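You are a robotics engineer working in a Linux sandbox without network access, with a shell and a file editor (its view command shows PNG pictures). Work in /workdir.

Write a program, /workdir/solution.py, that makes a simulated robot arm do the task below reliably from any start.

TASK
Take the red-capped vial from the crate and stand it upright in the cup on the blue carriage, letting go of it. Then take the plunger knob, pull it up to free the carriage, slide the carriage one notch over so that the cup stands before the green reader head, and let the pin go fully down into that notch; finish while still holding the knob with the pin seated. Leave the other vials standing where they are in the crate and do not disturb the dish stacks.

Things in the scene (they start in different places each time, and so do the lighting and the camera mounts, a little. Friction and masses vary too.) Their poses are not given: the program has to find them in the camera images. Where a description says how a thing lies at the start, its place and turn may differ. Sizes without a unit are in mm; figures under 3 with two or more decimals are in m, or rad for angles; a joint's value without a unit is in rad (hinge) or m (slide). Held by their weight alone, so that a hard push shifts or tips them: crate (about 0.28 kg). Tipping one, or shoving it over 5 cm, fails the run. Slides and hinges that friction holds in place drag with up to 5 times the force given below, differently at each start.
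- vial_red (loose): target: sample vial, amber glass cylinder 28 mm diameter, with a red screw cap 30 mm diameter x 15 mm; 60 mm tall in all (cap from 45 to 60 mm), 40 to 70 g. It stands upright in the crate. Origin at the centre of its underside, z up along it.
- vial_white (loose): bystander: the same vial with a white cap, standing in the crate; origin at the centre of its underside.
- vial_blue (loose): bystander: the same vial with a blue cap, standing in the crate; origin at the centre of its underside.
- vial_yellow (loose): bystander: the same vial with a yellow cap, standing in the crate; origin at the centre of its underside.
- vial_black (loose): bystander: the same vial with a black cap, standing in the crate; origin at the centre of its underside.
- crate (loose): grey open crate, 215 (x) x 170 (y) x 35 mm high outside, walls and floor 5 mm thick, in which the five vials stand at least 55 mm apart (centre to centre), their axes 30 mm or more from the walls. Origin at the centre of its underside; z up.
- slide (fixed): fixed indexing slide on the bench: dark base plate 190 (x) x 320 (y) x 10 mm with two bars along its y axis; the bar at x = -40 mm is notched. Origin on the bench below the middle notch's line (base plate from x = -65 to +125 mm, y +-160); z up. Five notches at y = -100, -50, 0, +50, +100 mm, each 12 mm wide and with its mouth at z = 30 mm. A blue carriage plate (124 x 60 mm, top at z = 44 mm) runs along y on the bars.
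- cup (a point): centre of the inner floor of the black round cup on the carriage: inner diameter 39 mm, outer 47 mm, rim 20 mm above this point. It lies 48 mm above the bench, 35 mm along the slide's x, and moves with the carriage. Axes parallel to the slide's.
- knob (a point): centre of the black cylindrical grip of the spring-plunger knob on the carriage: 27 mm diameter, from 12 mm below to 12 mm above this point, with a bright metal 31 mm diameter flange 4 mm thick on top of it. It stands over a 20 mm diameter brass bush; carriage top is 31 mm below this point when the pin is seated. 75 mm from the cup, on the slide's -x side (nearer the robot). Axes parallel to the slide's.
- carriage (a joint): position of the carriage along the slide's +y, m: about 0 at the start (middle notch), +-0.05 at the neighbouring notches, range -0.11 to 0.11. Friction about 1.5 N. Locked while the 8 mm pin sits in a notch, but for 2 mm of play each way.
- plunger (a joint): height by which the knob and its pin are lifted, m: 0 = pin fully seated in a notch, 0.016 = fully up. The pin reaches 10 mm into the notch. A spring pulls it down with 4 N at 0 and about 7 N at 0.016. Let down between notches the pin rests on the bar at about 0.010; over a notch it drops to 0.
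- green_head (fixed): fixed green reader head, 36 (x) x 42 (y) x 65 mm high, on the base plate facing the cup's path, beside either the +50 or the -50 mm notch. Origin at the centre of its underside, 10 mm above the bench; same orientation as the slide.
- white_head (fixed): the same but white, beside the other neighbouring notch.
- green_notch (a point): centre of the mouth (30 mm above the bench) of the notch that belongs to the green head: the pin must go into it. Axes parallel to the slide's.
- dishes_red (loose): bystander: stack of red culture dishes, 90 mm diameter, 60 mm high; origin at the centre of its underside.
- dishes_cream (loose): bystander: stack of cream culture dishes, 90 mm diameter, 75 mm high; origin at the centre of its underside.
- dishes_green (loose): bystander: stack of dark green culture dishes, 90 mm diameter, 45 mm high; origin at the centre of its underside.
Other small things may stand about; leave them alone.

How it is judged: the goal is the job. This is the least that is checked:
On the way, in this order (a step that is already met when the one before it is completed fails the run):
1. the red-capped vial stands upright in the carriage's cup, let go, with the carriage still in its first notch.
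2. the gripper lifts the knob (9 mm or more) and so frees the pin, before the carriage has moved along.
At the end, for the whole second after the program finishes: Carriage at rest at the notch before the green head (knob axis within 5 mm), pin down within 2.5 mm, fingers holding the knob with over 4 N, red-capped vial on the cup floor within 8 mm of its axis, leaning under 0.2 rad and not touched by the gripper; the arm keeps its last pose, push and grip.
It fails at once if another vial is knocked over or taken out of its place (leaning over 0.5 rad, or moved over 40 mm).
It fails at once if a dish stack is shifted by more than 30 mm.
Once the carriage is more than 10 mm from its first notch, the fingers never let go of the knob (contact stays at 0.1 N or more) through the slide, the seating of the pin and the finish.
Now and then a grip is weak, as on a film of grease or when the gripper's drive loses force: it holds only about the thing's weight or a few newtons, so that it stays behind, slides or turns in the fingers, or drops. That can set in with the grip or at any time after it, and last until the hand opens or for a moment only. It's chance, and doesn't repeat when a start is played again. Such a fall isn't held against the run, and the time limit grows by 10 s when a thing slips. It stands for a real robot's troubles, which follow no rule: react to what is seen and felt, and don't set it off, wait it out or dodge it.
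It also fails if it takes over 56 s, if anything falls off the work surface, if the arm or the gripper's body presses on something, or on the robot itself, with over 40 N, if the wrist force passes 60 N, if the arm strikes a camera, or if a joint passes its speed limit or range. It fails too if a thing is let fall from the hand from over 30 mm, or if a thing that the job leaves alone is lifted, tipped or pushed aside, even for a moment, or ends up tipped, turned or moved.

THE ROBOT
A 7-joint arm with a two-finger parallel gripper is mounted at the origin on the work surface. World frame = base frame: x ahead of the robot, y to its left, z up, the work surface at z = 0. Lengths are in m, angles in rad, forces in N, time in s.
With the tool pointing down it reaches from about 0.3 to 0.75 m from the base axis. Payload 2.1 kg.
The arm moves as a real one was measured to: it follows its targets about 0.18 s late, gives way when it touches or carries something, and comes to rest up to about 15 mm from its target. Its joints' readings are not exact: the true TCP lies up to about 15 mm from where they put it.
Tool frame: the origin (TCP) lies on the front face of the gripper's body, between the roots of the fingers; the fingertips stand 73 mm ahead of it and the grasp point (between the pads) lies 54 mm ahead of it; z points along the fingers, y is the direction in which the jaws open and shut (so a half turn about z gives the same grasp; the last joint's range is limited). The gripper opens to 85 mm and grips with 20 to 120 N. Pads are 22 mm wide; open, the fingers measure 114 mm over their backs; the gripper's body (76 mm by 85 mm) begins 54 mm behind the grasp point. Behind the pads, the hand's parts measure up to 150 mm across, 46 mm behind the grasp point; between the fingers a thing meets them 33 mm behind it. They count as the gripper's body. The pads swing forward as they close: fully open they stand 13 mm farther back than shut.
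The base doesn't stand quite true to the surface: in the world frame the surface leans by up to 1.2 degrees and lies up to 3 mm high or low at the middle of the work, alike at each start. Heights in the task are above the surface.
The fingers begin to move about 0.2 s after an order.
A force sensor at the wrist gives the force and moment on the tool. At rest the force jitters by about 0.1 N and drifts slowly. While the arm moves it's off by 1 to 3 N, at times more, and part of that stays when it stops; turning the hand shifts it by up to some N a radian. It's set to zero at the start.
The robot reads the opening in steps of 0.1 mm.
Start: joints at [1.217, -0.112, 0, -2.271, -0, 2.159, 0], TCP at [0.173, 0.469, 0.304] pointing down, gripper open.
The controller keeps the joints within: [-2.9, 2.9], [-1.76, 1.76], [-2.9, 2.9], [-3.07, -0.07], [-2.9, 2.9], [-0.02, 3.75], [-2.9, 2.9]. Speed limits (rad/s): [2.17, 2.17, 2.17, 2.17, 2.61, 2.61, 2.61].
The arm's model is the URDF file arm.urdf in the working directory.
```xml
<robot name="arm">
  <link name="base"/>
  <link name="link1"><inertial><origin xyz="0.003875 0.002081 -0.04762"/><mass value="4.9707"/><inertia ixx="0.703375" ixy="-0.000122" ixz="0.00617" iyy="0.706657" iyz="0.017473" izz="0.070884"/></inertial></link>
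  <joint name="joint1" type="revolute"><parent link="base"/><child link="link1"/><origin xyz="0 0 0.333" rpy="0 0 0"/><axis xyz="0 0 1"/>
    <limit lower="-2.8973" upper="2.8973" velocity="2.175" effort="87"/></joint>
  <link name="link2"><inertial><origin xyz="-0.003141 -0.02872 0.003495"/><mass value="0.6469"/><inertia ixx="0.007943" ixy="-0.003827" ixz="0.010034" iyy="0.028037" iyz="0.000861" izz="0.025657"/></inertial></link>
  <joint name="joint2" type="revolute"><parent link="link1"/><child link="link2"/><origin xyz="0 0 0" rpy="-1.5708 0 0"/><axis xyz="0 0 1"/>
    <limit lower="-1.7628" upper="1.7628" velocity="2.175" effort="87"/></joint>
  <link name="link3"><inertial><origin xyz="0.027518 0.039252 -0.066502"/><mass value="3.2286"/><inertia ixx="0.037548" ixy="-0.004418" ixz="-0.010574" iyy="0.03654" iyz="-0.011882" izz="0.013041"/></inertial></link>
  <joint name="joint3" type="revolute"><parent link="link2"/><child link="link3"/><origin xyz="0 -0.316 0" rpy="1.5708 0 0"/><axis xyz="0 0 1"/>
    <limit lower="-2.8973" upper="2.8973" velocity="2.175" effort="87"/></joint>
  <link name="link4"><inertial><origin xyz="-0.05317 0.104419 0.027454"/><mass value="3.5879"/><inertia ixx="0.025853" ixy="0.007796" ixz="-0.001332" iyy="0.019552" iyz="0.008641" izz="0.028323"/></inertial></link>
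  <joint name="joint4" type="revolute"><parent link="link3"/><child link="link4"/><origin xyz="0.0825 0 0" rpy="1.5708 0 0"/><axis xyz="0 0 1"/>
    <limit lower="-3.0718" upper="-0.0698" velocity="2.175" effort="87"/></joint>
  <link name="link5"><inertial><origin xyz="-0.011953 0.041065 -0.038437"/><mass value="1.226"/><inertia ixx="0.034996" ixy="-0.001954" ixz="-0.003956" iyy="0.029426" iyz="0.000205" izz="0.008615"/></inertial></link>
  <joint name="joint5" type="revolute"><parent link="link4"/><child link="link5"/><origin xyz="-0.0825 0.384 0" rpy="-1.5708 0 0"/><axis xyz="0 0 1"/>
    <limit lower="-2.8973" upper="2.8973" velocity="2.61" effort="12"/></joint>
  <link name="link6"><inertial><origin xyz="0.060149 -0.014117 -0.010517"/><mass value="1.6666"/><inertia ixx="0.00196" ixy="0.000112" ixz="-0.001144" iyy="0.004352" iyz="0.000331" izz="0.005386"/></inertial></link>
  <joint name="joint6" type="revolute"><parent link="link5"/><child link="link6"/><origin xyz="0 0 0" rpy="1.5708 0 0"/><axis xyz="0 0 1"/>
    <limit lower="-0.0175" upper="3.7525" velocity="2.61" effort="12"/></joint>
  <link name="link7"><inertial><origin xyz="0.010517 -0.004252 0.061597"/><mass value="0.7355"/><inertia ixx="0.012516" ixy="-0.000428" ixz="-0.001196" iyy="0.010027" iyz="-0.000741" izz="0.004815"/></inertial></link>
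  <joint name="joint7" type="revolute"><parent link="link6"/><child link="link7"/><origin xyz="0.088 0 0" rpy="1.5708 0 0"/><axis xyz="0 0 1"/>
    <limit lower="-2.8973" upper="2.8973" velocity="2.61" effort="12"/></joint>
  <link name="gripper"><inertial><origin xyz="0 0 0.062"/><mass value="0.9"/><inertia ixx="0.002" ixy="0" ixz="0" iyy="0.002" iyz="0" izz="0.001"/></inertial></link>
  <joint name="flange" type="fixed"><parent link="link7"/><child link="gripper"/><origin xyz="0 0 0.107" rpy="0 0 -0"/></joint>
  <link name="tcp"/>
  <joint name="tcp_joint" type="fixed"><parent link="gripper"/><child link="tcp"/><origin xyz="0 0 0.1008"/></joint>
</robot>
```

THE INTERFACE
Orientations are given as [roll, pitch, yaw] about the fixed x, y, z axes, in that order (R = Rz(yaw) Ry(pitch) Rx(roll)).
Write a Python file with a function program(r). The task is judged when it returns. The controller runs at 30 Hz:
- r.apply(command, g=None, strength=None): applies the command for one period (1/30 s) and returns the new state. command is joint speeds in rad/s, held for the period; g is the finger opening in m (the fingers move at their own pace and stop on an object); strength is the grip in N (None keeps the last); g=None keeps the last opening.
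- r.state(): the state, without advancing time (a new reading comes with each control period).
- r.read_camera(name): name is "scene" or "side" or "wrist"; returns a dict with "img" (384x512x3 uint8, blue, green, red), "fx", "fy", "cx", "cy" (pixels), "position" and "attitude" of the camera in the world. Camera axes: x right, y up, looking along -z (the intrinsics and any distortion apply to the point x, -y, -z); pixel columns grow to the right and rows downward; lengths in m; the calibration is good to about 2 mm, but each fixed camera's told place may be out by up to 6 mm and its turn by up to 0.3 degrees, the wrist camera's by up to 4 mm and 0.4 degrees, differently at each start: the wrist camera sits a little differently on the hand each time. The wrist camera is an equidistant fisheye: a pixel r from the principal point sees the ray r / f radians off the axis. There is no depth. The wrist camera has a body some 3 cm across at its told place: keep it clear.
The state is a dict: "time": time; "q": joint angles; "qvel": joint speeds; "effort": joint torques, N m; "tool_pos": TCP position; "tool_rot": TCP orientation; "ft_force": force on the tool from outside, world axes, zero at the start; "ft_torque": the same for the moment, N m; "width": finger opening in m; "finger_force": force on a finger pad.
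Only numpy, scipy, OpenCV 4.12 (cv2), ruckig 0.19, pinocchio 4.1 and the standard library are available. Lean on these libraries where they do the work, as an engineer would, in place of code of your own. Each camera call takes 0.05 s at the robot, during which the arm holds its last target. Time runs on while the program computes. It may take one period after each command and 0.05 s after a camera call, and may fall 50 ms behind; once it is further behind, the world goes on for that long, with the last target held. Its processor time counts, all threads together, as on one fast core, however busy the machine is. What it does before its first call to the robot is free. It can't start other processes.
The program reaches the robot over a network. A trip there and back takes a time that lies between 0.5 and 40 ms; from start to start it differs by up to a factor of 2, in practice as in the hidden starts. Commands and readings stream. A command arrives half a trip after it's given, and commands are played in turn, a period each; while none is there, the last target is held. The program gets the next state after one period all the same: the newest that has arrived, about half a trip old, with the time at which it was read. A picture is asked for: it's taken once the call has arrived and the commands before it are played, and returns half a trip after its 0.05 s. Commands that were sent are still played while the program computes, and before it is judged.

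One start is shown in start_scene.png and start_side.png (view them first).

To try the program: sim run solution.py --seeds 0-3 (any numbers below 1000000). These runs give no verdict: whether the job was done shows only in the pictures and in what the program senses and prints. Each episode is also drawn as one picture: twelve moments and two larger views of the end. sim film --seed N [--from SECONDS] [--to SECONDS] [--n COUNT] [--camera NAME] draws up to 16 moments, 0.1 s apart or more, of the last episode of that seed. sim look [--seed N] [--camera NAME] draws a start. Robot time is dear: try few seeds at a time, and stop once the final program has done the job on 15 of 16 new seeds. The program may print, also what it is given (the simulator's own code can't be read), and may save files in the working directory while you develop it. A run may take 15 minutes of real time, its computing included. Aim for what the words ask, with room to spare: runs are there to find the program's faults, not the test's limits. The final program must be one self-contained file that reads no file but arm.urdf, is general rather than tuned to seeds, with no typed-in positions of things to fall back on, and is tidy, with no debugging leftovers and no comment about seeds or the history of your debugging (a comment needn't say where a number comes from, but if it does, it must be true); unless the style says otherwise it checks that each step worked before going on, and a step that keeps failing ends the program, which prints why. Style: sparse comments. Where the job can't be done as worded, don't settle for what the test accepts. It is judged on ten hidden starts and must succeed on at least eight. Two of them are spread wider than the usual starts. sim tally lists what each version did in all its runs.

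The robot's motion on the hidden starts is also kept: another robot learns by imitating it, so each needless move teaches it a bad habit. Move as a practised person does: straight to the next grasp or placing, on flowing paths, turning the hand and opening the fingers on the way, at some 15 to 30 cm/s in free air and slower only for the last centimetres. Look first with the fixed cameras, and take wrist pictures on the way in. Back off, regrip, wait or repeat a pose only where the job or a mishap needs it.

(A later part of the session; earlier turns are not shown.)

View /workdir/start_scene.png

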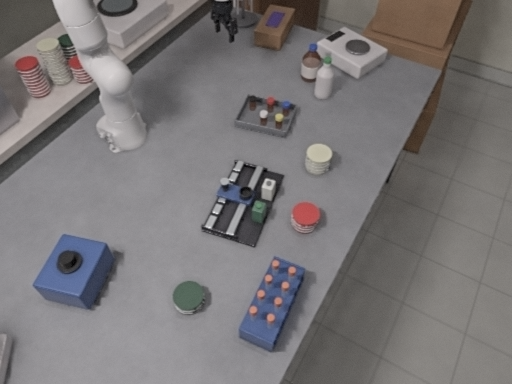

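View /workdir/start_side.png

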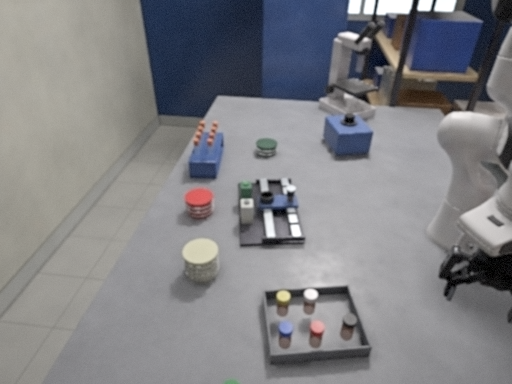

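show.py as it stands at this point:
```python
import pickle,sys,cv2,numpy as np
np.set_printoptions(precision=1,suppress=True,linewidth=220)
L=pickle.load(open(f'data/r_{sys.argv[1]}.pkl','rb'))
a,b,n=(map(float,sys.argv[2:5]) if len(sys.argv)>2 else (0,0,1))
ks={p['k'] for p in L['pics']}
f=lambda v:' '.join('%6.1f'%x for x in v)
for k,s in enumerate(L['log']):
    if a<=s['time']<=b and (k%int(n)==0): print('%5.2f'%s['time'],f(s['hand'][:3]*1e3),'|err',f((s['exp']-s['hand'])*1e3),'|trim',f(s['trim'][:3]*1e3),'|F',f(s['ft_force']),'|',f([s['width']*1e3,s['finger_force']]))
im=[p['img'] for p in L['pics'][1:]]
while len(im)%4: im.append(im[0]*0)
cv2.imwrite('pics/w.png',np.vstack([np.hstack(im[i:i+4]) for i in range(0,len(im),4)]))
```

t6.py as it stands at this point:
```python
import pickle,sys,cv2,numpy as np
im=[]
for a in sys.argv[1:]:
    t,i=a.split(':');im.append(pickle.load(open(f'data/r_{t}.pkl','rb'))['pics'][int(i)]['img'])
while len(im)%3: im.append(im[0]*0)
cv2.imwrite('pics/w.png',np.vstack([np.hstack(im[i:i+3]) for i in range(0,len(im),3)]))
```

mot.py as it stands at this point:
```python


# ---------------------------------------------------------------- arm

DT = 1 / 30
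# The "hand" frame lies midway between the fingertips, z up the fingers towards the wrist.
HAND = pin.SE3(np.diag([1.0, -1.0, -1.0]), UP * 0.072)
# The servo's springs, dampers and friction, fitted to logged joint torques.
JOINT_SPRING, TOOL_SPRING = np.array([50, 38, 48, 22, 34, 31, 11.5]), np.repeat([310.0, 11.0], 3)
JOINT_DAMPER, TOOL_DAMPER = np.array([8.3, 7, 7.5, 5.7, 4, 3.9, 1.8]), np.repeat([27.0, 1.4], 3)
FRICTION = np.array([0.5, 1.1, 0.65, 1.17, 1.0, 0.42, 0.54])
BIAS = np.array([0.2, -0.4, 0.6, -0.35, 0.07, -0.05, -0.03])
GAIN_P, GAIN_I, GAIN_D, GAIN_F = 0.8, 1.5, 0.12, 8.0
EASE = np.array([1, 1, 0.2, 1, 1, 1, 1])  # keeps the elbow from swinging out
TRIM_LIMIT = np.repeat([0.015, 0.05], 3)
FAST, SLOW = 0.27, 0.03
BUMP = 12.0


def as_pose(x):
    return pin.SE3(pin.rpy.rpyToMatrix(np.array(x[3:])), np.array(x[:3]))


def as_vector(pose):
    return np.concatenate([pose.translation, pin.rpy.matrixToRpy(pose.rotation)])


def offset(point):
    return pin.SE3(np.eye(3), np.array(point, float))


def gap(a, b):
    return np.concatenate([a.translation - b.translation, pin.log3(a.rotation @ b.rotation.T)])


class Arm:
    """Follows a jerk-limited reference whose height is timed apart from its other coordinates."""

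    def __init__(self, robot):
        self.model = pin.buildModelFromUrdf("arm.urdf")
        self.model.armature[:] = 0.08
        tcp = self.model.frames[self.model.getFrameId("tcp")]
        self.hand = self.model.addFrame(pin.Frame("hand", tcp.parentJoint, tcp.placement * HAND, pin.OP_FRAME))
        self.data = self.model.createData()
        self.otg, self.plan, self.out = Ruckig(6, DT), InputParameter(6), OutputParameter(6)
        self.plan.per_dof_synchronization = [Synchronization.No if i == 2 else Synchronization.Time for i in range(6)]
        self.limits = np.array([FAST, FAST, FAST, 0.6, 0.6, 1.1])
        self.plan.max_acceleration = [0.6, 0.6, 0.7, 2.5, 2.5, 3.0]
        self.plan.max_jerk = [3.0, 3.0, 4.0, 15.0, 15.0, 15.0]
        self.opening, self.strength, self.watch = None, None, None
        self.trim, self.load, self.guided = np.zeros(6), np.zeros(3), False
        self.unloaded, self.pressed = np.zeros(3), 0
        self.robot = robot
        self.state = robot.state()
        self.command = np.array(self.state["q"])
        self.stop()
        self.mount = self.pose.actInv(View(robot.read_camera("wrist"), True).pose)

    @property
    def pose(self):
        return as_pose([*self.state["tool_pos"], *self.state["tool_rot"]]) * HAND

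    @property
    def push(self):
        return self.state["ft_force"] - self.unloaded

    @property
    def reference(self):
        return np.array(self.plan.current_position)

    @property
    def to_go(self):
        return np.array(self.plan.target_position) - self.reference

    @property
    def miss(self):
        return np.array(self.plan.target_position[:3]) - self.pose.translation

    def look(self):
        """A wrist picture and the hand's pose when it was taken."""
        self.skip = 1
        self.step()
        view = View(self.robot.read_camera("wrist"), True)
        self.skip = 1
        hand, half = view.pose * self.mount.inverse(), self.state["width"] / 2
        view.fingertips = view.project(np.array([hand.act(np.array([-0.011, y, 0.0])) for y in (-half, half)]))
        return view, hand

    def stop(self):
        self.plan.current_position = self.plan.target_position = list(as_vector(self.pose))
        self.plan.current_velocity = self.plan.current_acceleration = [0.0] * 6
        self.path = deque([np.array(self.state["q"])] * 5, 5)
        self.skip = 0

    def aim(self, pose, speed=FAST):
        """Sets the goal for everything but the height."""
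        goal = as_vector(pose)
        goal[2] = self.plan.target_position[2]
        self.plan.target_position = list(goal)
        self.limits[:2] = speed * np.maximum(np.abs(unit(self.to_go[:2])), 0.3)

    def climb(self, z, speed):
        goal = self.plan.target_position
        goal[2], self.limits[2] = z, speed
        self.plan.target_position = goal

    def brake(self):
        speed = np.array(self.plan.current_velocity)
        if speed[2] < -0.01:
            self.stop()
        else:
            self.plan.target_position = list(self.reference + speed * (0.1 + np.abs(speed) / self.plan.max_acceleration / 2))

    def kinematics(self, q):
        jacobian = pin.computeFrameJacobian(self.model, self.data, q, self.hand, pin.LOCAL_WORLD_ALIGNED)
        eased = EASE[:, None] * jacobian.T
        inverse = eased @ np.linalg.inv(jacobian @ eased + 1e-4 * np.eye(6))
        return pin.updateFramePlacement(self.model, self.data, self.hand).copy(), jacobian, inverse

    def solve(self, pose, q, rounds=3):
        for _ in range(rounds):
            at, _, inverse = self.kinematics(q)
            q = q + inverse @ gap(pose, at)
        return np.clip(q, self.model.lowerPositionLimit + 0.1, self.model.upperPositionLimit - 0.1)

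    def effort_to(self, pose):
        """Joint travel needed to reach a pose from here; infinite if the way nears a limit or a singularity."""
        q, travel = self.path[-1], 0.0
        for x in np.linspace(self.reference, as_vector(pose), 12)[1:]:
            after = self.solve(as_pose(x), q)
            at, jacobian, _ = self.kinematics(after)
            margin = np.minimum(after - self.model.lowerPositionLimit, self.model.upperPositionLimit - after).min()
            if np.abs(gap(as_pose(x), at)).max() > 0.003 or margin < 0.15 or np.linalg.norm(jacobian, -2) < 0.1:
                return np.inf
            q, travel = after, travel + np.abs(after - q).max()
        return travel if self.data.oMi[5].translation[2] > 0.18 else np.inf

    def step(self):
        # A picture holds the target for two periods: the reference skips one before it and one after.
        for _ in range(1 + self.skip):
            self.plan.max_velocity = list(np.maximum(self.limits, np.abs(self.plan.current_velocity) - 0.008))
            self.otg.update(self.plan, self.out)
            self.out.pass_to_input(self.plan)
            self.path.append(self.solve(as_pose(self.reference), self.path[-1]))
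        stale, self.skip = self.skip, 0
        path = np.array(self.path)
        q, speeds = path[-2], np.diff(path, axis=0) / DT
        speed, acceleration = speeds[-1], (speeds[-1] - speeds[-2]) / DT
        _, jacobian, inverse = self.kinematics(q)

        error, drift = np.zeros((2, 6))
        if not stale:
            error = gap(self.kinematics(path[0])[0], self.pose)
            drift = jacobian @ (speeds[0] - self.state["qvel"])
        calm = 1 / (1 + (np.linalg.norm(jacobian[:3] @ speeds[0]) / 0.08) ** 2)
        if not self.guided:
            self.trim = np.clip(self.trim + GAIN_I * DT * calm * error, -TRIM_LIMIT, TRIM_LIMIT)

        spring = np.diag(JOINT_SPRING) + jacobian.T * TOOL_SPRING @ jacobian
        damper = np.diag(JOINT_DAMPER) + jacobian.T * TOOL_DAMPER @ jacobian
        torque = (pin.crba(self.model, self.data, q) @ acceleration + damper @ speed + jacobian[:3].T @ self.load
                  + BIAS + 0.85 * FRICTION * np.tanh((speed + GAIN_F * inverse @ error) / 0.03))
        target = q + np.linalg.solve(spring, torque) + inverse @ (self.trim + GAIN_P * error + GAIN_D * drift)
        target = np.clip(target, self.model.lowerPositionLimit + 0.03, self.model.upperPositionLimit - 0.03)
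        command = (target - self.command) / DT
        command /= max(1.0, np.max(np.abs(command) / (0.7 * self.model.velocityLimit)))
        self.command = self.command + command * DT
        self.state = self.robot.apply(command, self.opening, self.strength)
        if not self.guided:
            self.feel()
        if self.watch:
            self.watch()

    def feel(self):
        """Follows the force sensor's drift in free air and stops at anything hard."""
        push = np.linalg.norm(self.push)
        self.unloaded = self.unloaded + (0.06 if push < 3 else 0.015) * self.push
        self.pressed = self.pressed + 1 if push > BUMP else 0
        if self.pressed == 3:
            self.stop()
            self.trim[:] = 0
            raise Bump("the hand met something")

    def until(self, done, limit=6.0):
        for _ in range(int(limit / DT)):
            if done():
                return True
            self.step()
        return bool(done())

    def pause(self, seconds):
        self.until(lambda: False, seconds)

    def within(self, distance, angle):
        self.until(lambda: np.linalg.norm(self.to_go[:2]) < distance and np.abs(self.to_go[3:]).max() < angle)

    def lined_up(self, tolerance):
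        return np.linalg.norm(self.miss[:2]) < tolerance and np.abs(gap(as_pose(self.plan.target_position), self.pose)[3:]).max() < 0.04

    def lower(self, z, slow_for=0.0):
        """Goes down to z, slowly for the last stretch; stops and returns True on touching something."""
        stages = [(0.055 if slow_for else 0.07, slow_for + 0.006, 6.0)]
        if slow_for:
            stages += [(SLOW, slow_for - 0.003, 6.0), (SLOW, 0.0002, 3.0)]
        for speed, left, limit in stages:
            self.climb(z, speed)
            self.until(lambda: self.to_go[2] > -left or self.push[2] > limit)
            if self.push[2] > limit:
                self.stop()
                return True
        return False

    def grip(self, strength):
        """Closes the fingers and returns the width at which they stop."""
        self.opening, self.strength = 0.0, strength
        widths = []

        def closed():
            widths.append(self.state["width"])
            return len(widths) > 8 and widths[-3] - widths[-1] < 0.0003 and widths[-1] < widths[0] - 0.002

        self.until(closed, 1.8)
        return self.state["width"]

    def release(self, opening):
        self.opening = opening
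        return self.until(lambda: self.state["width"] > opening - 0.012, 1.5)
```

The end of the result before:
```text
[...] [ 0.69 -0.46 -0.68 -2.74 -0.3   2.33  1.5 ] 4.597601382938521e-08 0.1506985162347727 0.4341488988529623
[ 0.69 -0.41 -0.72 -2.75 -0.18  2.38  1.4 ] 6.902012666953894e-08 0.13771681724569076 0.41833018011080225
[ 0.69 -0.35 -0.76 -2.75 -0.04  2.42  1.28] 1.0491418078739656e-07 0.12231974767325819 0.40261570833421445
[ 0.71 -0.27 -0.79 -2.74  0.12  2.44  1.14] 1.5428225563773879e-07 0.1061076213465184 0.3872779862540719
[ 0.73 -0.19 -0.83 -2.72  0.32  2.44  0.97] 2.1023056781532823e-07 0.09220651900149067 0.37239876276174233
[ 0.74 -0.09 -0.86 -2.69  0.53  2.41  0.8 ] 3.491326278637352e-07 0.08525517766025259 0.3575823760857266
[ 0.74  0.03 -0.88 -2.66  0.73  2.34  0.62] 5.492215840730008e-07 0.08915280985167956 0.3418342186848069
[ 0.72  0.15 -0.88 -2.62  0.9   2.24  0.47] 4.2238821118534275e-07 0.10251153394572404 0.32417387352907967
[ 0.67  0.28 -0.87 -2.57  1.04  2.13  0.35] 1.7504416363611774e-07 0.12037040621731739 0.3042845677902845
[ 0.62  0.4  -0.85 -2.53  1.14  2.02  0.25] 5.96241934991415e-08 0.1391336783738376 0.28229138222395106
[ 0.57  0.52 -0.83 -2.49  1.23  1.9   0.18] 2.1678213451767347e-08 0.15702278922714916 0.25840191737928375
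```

```bash
cd /workdir; sed -i 's/np.linalg.norm(jacobian, -2) < 0.1:/np.linalg.norm(jacobian, -2) < 0.08:/; s/\[FAST, FAST, FAST, 0.6, 0.6, 1.1\]/[FAST, FAST, FAST, 0.5, 0.5, 1.0]/' mot.py; sed -i 's/dbg(\[(round(room.*/dbg(len(options), "options")/' job.py
cat > kslip.py <<'E'
_app=_R.apply
def _apply(s,c,g=None,strength=None):
    a=_ARM[0];mode=int(abs(s.pics[1]['position'][0])*1e7%3)
    if not hasattr(s,'n'): s.n=0;s.done=False
    if a.guided and not s.done: s.n+=1
    start,length=[(22,999),(52,8),(36,5)][mode]
    if s.n>=start and not s.done:
        if s.n==start: dbg('FORCED KNOB SLIP',mode)
        if g>0 or s.n>start+length: s.done=True
        else: g=.0309
    return _app(s,c,g,strength)
_R.apply=_apply
E
. mk.sh; mk 35 60; cat dev.py kslip.py > devk.py; sim run devk.py --seeds 1-4 | grep -vE "slide \[|held \[|vial \["; sim run devdrop.py --seeds 10-13 | grep -vE "slide \[|held \[|plunger|vial \[|cap \["
```

```text
seed 1: ran (14.33 s, 0.07 s of it while the program computed)
  peaks (forces smoothed over 0.04 s; joint_speed as a share of its limit): {'wrist_N': 11.53, 'joint_speed': 0.23}
  printed:
       3.92 grip 0.028560000000000002 [-0.4 -1.  -1.4]
       8.09 touch [ 1.1 -0.6 -2.3]
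      8.5 s  vial stands in the cup
       9.96 grip 0.02835 [-0.9 -2.2 -0. ] [ 1.5  1.5 -1.6]
       9.99 plunger -1.4999999999999944 -0.02067764971943295 [ 1.6  1.3 -2. ] 59.46956276893616
       10.62 plunger 13.00000000000001 12.611533739481684 [ 0.6 -1.8 -7.1] 59.46748673915863
       10.72 FORCED KNOB SLIP 2
       12.06 plunger 15.500000000000014 14.912624688087321 [-2.3  6.  -7.4] 60.63370764255524
       12.96 plunger 0.5000000000000004 -0.6179451995169335 [-3.6  0.6  8.2] 61.47058367729187
     13.0 s  pin seated, carriage -50.7 mm from the middle notch, knob held with 61 N
    log 2079
seed 2: ran (17.57 s, 0.07 s of it while the program computed)
  peaks (forces smoothed over 0.04 s; joint_speed as a share of its limit): {'wrist_N': 11.38, 'joint_speed': 0.3}
  printed:
       4.63 grip 0.028665 [-0.6 -0.7 -1.3]
       9.04 touch [-0.  -0.8 -1.2]
      9.4 s  vial stands in the cup
       10.88 grip 0.02835 [-1.  -0.9  0.2] [ 2.   0.5 -0.5]
       10.91 plunger 6.938893903907228e-15 -0.0013183874617354542 [ 2.3  0.5 -0.9] 59.44874346256256
       11.11 FORCED KNOB SLIP 0
       11.47 plunger -3.500000000000003 14.312193514378315 [-0.9 -1.5 -1.2] 0.8520049788057804
     12.2 s  the pin did not come free: taking the knob again
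       12.97 grip 0.02835 [-0.7 -0.7 -1.5] [-1.3  0.3  3.1]
       13.01 plunger -0.4999999999999935 -0.014363420127281246 [-0.9  0.4  2.7] 59.33557569980621
       13.62 plunger 11.00000000000001 12.928159931966473 [ 0.1 -1.8 -6.6] 59.46785509586334
       14.78 plunger 12.50000000000001 14.529028409399068 [ 0.2  2.9 -7.6] 59.5805025100708
       15.28 plunger 13.00000000000001 14.85659488622964 [ 1.4  2.7 -7.4] 59.59551215171814
       16.18 plunger 0.5000000000000004 -0.3241487840778042 [-4.6 -0.   9.4] 60.537739992141724
     16.2 s  pin seated, carriage -52.3 mm from the middle notch, knob held with 61 N
    log 7750
seed 3: ran (16.21 s, 0.07 s of it while the program computed)
  peaks (forces smoothed over 0.04 s; joint_speed as a share of its limit): {'wrist_N': 12.21, 'joint_speed': 0.24}
  printed:
       3.91 grip 0.028560000000000002 [-0.4 -0.8 -1.3]
       7.95 touch [ 8.7 -1.  17.4]
      8.0 s  the vial did not reach the cup's floor
       10.36 touch [ 0.5 -0.6 -2.4]
     10.8 s  vial stands in the cup
       12.19 grip 0.02835 [-0.9 -2.1 -0.3] [ 3.5  2.  -3.8]
       12.22 plunger -1.999999999999995 -0.11922416563372402 [ 4.1  2.4 -3.5] 59.48135733604431
       12.82 plunger 13.00000000000001 12.962036735297094 [ 0.7 -1.7 -6.8] 59.47380602359772
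       13.50 FORCED KNOB SLIP 1
       14.20 plunger 9.500000000000009 15.953299424801147 [-1.1  7.5 -6.9] 60.59079587459564
       14.83 plunger 0.0 6.381678602715231 [-2.5 -0.3  3.6] 61.27537250518799
     14.8 s  pin seated, carriage -50.2 mm from the middle notch, knob held with 61 N
    log 6038
seed 4: ran (16.48 s, 0.12 s of it while the program computed)
  peaks (forces smoothed over 0.04 s; joint_speed as a share of its limit): {'wrist_N': 11.41, 'joint_speed': 0.27}
  printed:
       3.98 grip 0.028665 [-1.4  0.6 -1.4]
       8.11 touch [0.9 0.3 1.3]
      8.5 s  vial stands in the cup
       9.94 grip 0.028455 [-1.7 -4.2 -0.4] [ 3.   4.3 -1.8]
       9.97 plunger -1.4999999999999944 -0.006613632042446256 [ 2.8  3.5 -1.8] 60.179429054260254
       10.18 FORCED KNOB SLIP 0
       10.54 plunger 0.5000000000000004 14.315188150245438 [-1.2 -2.1 -1.9] 1.0413744673132896
     11.7 s  the pin did not come free: taking the knob again
       12.47 grip 0.028455 [-0.8 -0.8  0.4] [ 1.1  0.3 -2.8]
       12.51 plunger -0.999999999999994 -0.015827040804231196 [ 1.5 -0.1 -2.9] 59.35075342655182
       13.14 plunger 13.00000000000001 12.723821591842087 [ 0.5 -1.8 -7.1] 59.46623146533966
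       14.21 plunger 16.500000000000014 15.241799715284358 [ 0.7  3.8 -7.7] 59.57884132862091
       15.11 plunger 0.5000000000000004 -0.6506328519787759 [-4.  -0.2  8. ] 60.34919321537018
     15.1 s  pin seated, carriage -48.9 mm from the middle notch, knob held with 60 N
    log 2725
seed 1 drawn, picture: /workdir/pics/film_36_1.png
seed 2 drawn, picture: /workdir/pics/film_36_2.png
seed 3 drawn, picture: /workdir/pics/film_36_3.png
seed 4 drawn, picture: /workdir/pics/film_36_4.png
4 run
seed 10: ran (40.53 s, 0.32 s of it while the program computed)
  peaks (forces smoothed over 0.04 s; joint_speed as a share of its limit): {'wrist_N': 11.0, 'joint_speed': 0.68}
  printed:
       4.14 grip 0.028665 [-0.2 -0.5 -1.3]
       5.78 FORCED DROP [520.4  89.  152.8]
      6.2 s  the vial slipped out of the fingers
      8.5 s  vial found lying
       8.46 3 options
       14.60 grip 0.026355 [-1.4 -0.8  0.2]
     21.3 s  vial found lying
       21.29 15 options
       26.00 grip 0.028455 [-1.3 -0.6  0.7]
       31.73 touch [-1.3  0.1 -0.8]
     32.1 s  vial stands in the cup
       36.38 grip 0.028455 [-0.2 -1.6 -1.3] [-2.9  2.6  3.3]
     39.2 s  pin seated, carriage -50.2 mm from the middle notch, knob held with 60 N
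    log 5758
seed 11: ran (44.18 s, 0.43 s of it while the program computed)
  peaks (forces smoothed over 0.04 s; joint_speed as a share of its limit): {'wrist_N': 14.35, 'joint_speed': 0.57}
  printed:
       4.33 grip 0.028665 [-1.1  1.  -0.9]
       5.69 FORCED DROP [438.2  14.3 149.5]
      6.2 s  the vial slipped out of the fingers
      9.0 s  vial found lying
       8.99 4 options
     13.2 s  the fingers met something on the way down
     15.0 s  vial found lying
       15.04 4 options
     18.7 s  the hand met something
     20.7 s  vial found lying
       20.72 4 options
       24.79 grip 0.059325 [-1.9 -1.4 -0.1]
     32.9 s  vial found lying
       32.89 11 options
       38.18 grip 0.028455 [-1.5 -0.5  1. ]
    Stopped: the wrist camera cannot find the slide
    log 8024
seed 12: ran (30.42 s, 0.29 s of it while the program computed)
  peaks (forces smoothed over 0.04 s; joint_speed as a share of its limit): {'wrist_N': 7.1, 'joint_speed': 0.49}
  printed:
       4.29 grip 0.028560000000000002 [-0.8  0.4 -1.2]
       6.03 FORCED DROP [571.7 -92.9 153.8]
      6.6 s  the vial slipped out of the fingers
      9.0 s  vial found lying
       9.03 12 options
       12.41 grip 0.058800000000000005 [-1.5 -0.7 -0.3]
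     19.5 s  vial found lying
       19.54 15 options
       24.40 grip 0.02835 [-1.9 -0.4  0.8]
    Stopped: the wrist camera cannot find the slide
    log 9970
seed 13: ran (21.14 s, 0.76 s of it while the program computed)
  peaks (forces smoothed over 0.04 s; joint_speed as a share of its limit): {'wrist_N': 2.83, 'joint_speed': 0.37}
  printed:
       3.78 grip 0.028665 [-0.4  1.4 -1. ]
       5.35 FORCED DROP [490.5  61.4 150.2]
      5.8 s  the vial slipped out of the fingers
    Stopped: the vial cannot be found again
    log 1451
seed 10 drawn, picture: /workdir/pics/film_40_10.png
seed 11 drawn, picture: /workdir/pics/film_40_11.png
seed 12 drawn, picture: /workdir/pics/film_40_12.png
seed 13 drawn, picture: /workdir/pics/film_40_13.png
4 run
```

```bash
cd /workdir; python3 show.py 6038 6.3 8.2 2; python3 show.py 7750 13.6 15.5 2; python3 t6.py 8024:-1 9970:-1 1451:6 1451:7 1451:8 1451:-1 6038:7 6038:8 8024:9
```

View /workdir/pics/w.png

```text
 6.32  485.6  -55.0  151.8 |err   -1.4   -0.8    0.8   -0.1   -0.4    1.1 |trim    0.6   -0.1   -0.6 |F   -0.3   -0.9   -1.2 |   28.6   39.4
 6.38  483.2  -73.0  151.8 |err   -0.8   -0.6    0.8    0.6   -0.1    0.8 |trim    0.6   -0.1   -0.6 |F    0.6   -0.9   -1.3 |   28.6   39.4
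 6.45  480.6  -90.9  151.9 |err   -0.0   -0.6    0.7    1.5    0.6    0.6 |trim    0.6   -0.1   -0.6 |F    0.2   -1.6   -0.9 |   28.6   39.4
 6.52  478.6 -108.7  152.1 |err    0.1   -0.6    0.6    1.8    1.0    1.0 |trim    0.6   -0.1   -0.6 |F   -0.8   -1.6   -1.0 |   28.6   39.4
 6.58  477.2 -126.3  152.0 |err   -0.2   -0.9    0.6    0.3    0.5    1.8 |trim    0.6   -0.1   -0.6 |F    0.1   -0.9   -0.1 |   28.6   39.4
 6.72  474.1 -162.0  151.3 |err   -0.7   -0.7    1.4    1.0   -0.7    0.6 |trim    0.6   -0.1   -0.6 |F    0.2   -1.6   -1.0 |   28.6   39.4
 6.78  472.3 -178.0  150.7 |err   -0.7   -1.0    1.9    2.0   -1.3    1.6 |trim    0.6   -0.1   -0.6 |F    0.8   -2.1   -1.5 |   28.6   39.4
 6.85  471.1 -190.9  150.9 |err   -0.9   -2.8    2.3    2.2   -2.0   -0.5 |trim    0.6   -0.1   -0.6 |F   -0.1   -2.5   -1.8 |   28.6   39.4
 6.92  470.7 -200.8  152.0 |err   -1.7   -5.0    1.9    0.0   -0.5   -2.9 |trim    0.5   -0.2   -0.5 |F    1.3   -1.7   -0.5 |   28.6   39.4
 6.98  470.2 -209.9  152.4 |err   -2.1   -5.4    1.3   -0.5    1.1   -0.9 |trim    0.5   -0.3   -0.5 |F    1.1   -1.2    0.3 |   28.6   39.4
 7.05  468.1 -217.8  150.0 |err   -0.6   -4.3    1.4   -1.6   -1.5    2.3 |trim    0.4   -0.5   -0.4 |F    0.9   -2.4    0.4 |   28.6   39.4
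 7.18  466.4 -225.4  140.8 |err   -0.1   -2.8    1.9   -0.7   -2.1    0.3 |trim    0.4   -0.5   -0.4 |F    0.4   -2.3   -0.9 |   28.6   39.4
 7.25  466.1 -225.7  136.2 |err   -0.5   -3.0    1.9   -0.6   -1.4    1.9 |trim    0.4   -0.6   -0.3 |F    1.0   -1.3   -0.9 |   28.6   39.4
 7.32  465.3 -225.7  131.9 |err   -0.5   -2.9    1.5   -1.3   -0.7    2.7 |trim    0.4   -0.8   -0.2 |F   -0.0   -1.3   -0.9 |   28.6   39.4
 7.38  464.4 -225.9  127.8 |err   -0.5   -2.8    0.9   -2.0    0.4    0.8 |trim    0.4   -1.0   -0.2 |F    0.1   -1.4   -0.7 |   28.6   39.4
 7.45  463.7 -226.1  123.7 |err   -0.6   -2.7    0.4   -2.2    1.6    0.7 |trim    0.3   -1.1   -0.1 |F    0.3   -1.2   -0.6 |   28.6   39.4
 7.52  462.8 -226.4  119.9 |err   -0.6   -2.5    0.2   -1.7    1.6    0.8 |trim    0.3   -1.3   -0.1 |F    0.7   -1.4   -1.8 |   28.6   39.4
 7.58  461.8 -226.6  117.8 |err   -0.5   -2.3    0.0   -1.0    0.8   -0.8 |trim    0.3   -1.5   -0.1 |F    0.1   -1.6   -1.6 |   28.6   39.4
 7.65  461.5 -226.8  117.5 |err   -0.6   -2.2   -0.2   -1.5    0.4   -0.8 |trim    0.2   -1.7   -0.1 |F    0.4   -1.5   -0.4 |   28.6   39.4
 7.72  461.6 -226.8  117.3 |err   -0.5   -2.1   -0.1   -1.5    0.1   -0.8 |trim    0.1   -1.9   -0.1 |F   -0.1   -1.5   -0.1 |   28.6   39.4
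 7.78  462.1 -227.4  115.9 |err    0.6   -1.6    0.6   -1.2   -2.3   -0.9 |trim    0.1   -2.1   -0.1 |F   -0.4   -1.5    0.2 |   28.6   39.4
 7.85  463.7 -228.6  112.8 |err    2.0   -0.4    1.4   -0.6   -6.0    0.3 |trim    0.2   -2.2   -0.1 |F   -0.5   -2.1   -0.2 |   28.6   39.4
 7.92  467.2 -229.7  109.0 |err    2.1    0.7    1.7   -0.3   -5.4    3.5 |trim    0.3   -2.2    0.0 |F   -1.4   -1.2    3.7 |   28.6   40.0
 7.98  471.5 -229.8  109.3 |err   -1.9   -0.1   -0.6    0.1    2.5   -0.8 |trim    0.3   -2.2    0.1 |F   -5.5   -1.5    7.1 |   28.6   40.0
 8.05  472.4 -229.9  109.0 |err   -2.8    0.0   -0.3    0.6    3.9   -2.0 |trim    0.1   -2.2    0.0 |F   -0.9   -1.0    7.8 |   28.6   40.6
 8.12  472.1 -229.9  109.3 |err   -2.5    0.0   -0.4    0.5    4.2   -1.8 |trim   -0.2   -2.2   -0.0 |F    0.4   -1.9   -0.9 |   28.6   39.7
 8.18  471.7 -229.9  110.3 |err   -2.1    0.0    0.0    1.6    4.4   -2.3 |trim   -0.4   -2.2   -0.1 |F   -0.0   -1.8   -1.8 |   28.6   39.7
13.72  392.2 -212.7   79.6 |err   -0.1   -0.4    2.1   -0.1    1.8   -0.5 |trim    0.0    0.0    0.0 |F   -1.4   -3.1   -7.4 |   28.4   59.5
13.78  392.2 -212.7   79.6 |err   -0.1   -0.4    2.1   -0.1    1.8   -0.5 |trim    0.0    0.0    0.0 |F   -1.4   -2.7   -7.3 |   28.4   59.5
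13.85  392.1 -213.2   79.8 |err   -0.4   -0.4    2.1   -0.1    2.3    0.6 |trim    0.0    0.0    0.0 |F   -0.2    0.9   -7.5 |   28.4   59.6
13.92  391.9 -214.0   80.4 |err   -1.0   -1.4    1.7   -0.3    2.1    0.5 |trim    0.0    0.0    0.0 |F   -0.2    2.5   -7.2 |   28.4   59.5
13.98  391.3 -216.2   81.2 |err   -1.3   -2.7    1.1   -0.7    0.2   -0.9 |trim    0.0    0.0    0.0 |F    0.0    2.9   -7.7 |   28.4   59.5
14.05  390.2 -220.4   82.2 |err   -1.0   -2.8    0.2   -0.6   -0.1   -0.3 |trim    0.0    0.0    0.0 |F   -0.2    3.0   -7.2 |   28.4   59.5
14.12  388.7 -226.3   82.9 |err   -0.3   -1.5   -0.3    0.3    1.1    1.3 |trim    0.0    0.0    0.0 |F    0.2    2.4   -7.5 |   28.4   59.5
14.18  387.2 -232.4   82.9 |err    0.3    0.0   -0.3    1.4    1.5    1.7 |trim    0.0    0.0    0.0 |F   -1.0    1.7   -7.2 |   28.4   59.5
14.25  385.9 -237.3   82.5 |err    0.8    0.4    0.1    1.1    0.3    2.3 |trim    0.0    0.0    0.0 |F   -1.4    1.6   -7.6 |   28.4   59.5
14.32  384.9 -241.1   82.0 |err    0.9   -0.4    0.5   -0.1   -1.4    2.7 |trim    0.0    0.0    0.0 |F   -1.4    2.5   -7.5 |   28.4   59.5
14.38  384.0 -244.6   81.8 |err    1.0   -1.4    0.8   -0.4   -2.7    1.9 |trim    0.0    0.0    0.0 |F   -1.7    2.4   -7.8 |   28.4   59.5
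14.45  382.9 -248.8   81.7 |err    1.2   -1.7    0.9    0.2   -2.7    1.8 |trim    0.0    0.0    0.0 |F   -2.0    2.8   -7.4 |   28.4   59.5
14.52  381.7 -253.4   81.7 |err    1.5   -1.5    0.9    0.2   -2.1    2.2 |trim    0.0    0.0    0.0 |F   -2.4    2.0   -7.9 |   28.4   59.6
14.58  380.7 -257.4   81.8 |err    1.7   -1.0    0.8    0.4   -1.5    2.2 |trim    0.0    0.0    0.0 |F   -2.5    1.5   -7.5 |   28.4   59.5
14.65  380.2 -259.3   82.0 |err    1.5   -0.9    0.5    0.9   -0.8    2.3 |trim    0.0    0.0    0.0 |F   -2.5    0.8   -7.1 |   28.4   59.6
14.72  380.2 -259.4   82.1 |err    1.3   -1.1    0.5    0.9   -0.9    2.4 |trim    0.0    0.0    0.0 |F   -2.0    0.9   -7.5 |   28.4   59.6
14.78  380.1 -259.5   82.1 |err    0.0    0.0   -0.0    0.0    0.0    0.1 |trim    0.0    0.0    0.0 |F   -1.9    1.9   -7.5 |   28.4   59.6
14.92  380.0 -259.8   82.1 |err    0.2    0.3    0.1    0.0    0.0    0.2 |trim    0.0    0.0    0.0 |F   -1.5    1.1   -7.5 |   28.4   59.6
14.98  380.0 -259.8   82.1 |err    0.1    0.2    0.5    0.1    0.0    0.2 |trim    0.0    0.0    0.0 |F   -1.7    0.6   -7.3 |   28.4   59.6
15.05  379.9 -259.9   82.1 |err    0.0   -0.3    0.5    0.1   -0.0    0.6 |trim    0.0    0.0    0.0 |F   -0.6    1.6   -7.4 |   28.4   59.6
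15.12  379.8 -260.0   82.1 |err   -0.0   -0.8    0.5    0.1   -0.1    1.0 |trim    0.0    0.0    0.0 |F   -0.4    1.5   -7.4 |   28.4   59.6
15.18  379.8 -260.4   82.2 |err   -0.1   -1.2    0.5    0.2    0.1    1.5 |trim    0.0    0.0    0.0 |F   -0.2    1.9   -7.6 |   28.4   59.6
15.25  379.6 -261.0   82.3 |err   -0.1   -1.1    0.3    0.4    0.5    1.3 |trim    0.0    0.0    0.0 |F   -0.5    1.8   -7.7 |   28.4   59.6
15.38  379.2 -262.4   82.6 |err    0.4    1.4   -0.3    0.3    0.7    0.5 |trim    0.0    0.0    0.0 |F   -0.0    0.5   -7.7 |   28.4   59.6
15.45  379.2 -262.3   82.6 |err    0.4    1.3    0.0    0.3    0.6    0.3 |trim    0.0    0.0    0.0 |F   -0.6   -0.3   -6.8 |   28.4   59.6
```

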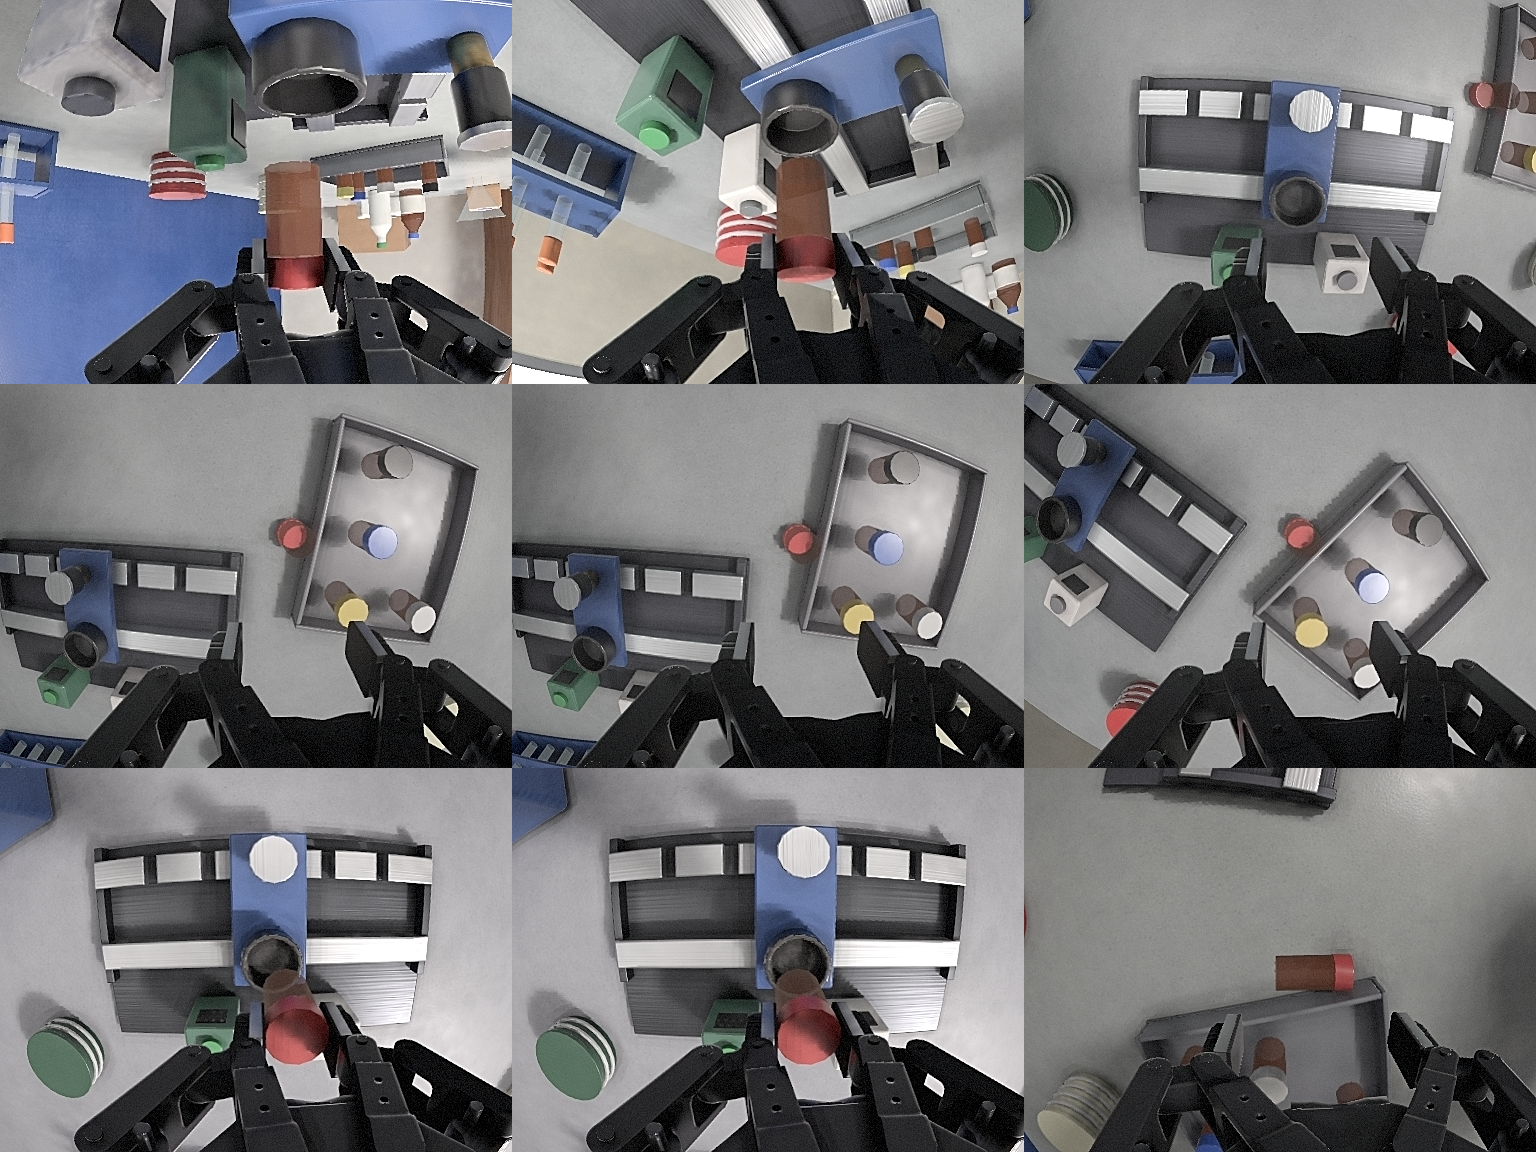

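```bash
cd /workdir; python3 - <<'E'
import pickle,numpy as np
np.set_printoptions(precision=2,suppress=True,linewidth=200)
for s in pickle.load(open('data/r_6038.pkl','rb'))['log']:
    if 6.9<s['time']<8.0:print('%.2f'%s['time'],s['ref']*1e3,s['goal']*1e3)
import glob
print('excursions')
for f in sorted(glob.glob('data/r_*.pkl')):
    L=pickle.load(open(f,'rb'))['log'];bad=[]
    for a,b in zip(L,L[1:]):
        if np.allclose(a['goal'][:2],b['goal'][:2]):
            da,db=(np.abs(x['ref']-x['goal'])[:2] for x in(a,b))
            if (db-da).max()>.0006: bad.append(round(b['time'],2))
    print(f,bad)
E
```

```text
6.92 [ 467.81 -219.02  152.82   -4.67    5.23   44.8 ] [ 463.5  -228.68  127.04  -20.44   12.7    65.05]
6.95 [ 467.5  -222.09  151.39   -5.77    5.73   46.24] [ 463.5  -228.68  127.04  -20.44   12.7    65.05]
6.98 [ 467.19 -224.48  149.52   -6.88    6.24   47.68] [ 463.5  -228.68  127.04  -20.44   12.7    65.05]
7.02 [ 466.89 -226.23  147.35   -7.98    6.75   49.12] [ 463.5  -228.68  127.04  -20.44   12.7    65.05]
7.05 [ 466.58 -227.41  145.04   -9.09    7.26   50.56] [ 463.5  -228.68  127.04  -20.44   12.7    65.05]
7.08 [ 465.96 -228.51  140.38  -11.3     8.27   53.44] [ 463.5  -228.68  127.04  -20.44   12.7    65.05]
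7.18 [ 465.23 -228.68  135.71  -13.88    8.77   55.81] [ 460.89 -228.94  117.27  -28.23    9.09   66.15]
7.22 [ 464.79 -228.69  133.38  -15.27    8.8    56.79] [ 460.89 -228.94  117.27  -28.23    9.09   66.15]
7.25 [ 464.35 -228.71  131.04  -16.67    8.83   57.77] [ 460.89 -228.94  117.27  -28.23    9.09   66.15]
7.28 [ 463.91 -228.74  128.71  -18.06    8.86   58.76] [ 460.89 -228.94  117.27  -28.23    9.09   66.15]
7.32 [ 463.47 -228.76  126.38  -19.46    8.88   59.74] [ 460.89 -228.94  117.27  -28.23    9.09   66.15]
7.35 [ 463.03 -228.79  124.07  -20.85    8.91   60.72] [ 460.89 -228.94  117.27  -28.23    9.09   66.15]
7.38 [ 462.59 -228.81  121.93  -22.25    8.94   61.7 ] [ 460.89 -228.94  117.27  -28.23    9.09   66.15]
7.42 [ 462.15 -228.84  120.09  -23.64    8.97   62.68] [ 460.89 -228.94  117.27  -28.23    9.09   66.15]
7.45 [ 461.71 -228.86  118.7   -25.04    8.99   63.66] [ 460.89 -228.94  117.27  -28.23    9.09   66.15]
7.48 [ 461.3  -228.89  117.85  -26.43    9.02   64.64] [ 460.89 -228.94  117.27  -28.23    9.09   66.15]
7.52 [ 461.01 -228.91  117.43  -27.62    9.05   65.57] [ 460.89 -228.94  117.27  -28.23    9.09   66.15]
7.55 [ 460.9  -228.93  117.29  -28.16    9.08   66.09] [ 460.89 -228.94  117.27  -28.23    9.09   66.15]
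7.58 [ 460.92 -228.94  117.27  -28.23    9.08   66.15] [ 460.89 -228.94   82.27  -28.23    9.09   66.15]
7.62 [ 461.16 -228.94  117.23  -28.23    9.08   66.15] [ 460.89 -228.94   82.27  -28.23    9.09   66.15]
7.65 [ 461.71 -228.94  117.03  -28.23    9.08   66.15] [ 460.89 -228.94   82.27  -28.23    9.09   66.15]
7.68 [ 462.68 -228.94  116.51  -28.23    9.08   66.15] [ 460.89 -228.94   82.27  -28.23    9.09   66.15]
7.72 [ 464.03 -228.94  115.54  -28.23    9.08   66.15] [ 460.89 -228.94   82.27  -28.23    9.09   66.15]
7.75 [ 465.64 -228.94  114.15  -28.23    9.09   66.15] [ 460.89 -228.94   82.27  -28.23    9.09   66.15]
7.78 [ 467.42 -228.94  112.47  -28.23    9.09   66.15] [ 460.89 -228.94   82.27  -28.23    9.09   66.15]
7.82 [ 469.25 -228.94  110.65  -28.23    9.09   66.15] [ 460.89 -228.94   82.27  -28.23    9.09   66.15]
7.85 [ 471.01 -228.94  108.82  -28.23    9.09   66.15] [ 460.89 -228.94   82.27  -28.23    9.09   66.15]
7.88 [ 472.6  -228.94  106.98  -28.23    9.09   66.15] [ 460.89 -228.94   82.27  -28.23    9.09   66.15]
7.92 [ 473.9  -228.94  105.18  -28.23    9.09   66.15] [ 460.89 -228.94   82.27  -28.23    9.09   66.15]
7.95 [ 474.81 -228.94  103.51  -28.23    9.09   66.15] [ 460.89 -228.94   82.27  -28.23    9.09   66.15]
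7.98 [ 469.6  -229.9   108.74  -28.13   12.03   62.39] [ 469.6  -229.9   148.71  -28.13   12.03   62.39]
excursions
data/r_0313.pkl []
data/r_1451.pkl [2.28, 2.32]
data/r_2079.pkl []
data/r_2725.pkl []
data/r_3297.pkl []
data/r_5126.pkl [2.31]
data/r_5758.pkl []
data/r_5773.pkl []
data/r_6038.pkl [7.68, 7.72, 7.75, 7.78, 7.82, 7.85, 7.88, 7.92, 7.95]
data/r_7750.pkl []
data/r_8024.pkl [2.52]
data/r_9896.pkl [2.65, 2.68]
data/r_9970.pkl []
```

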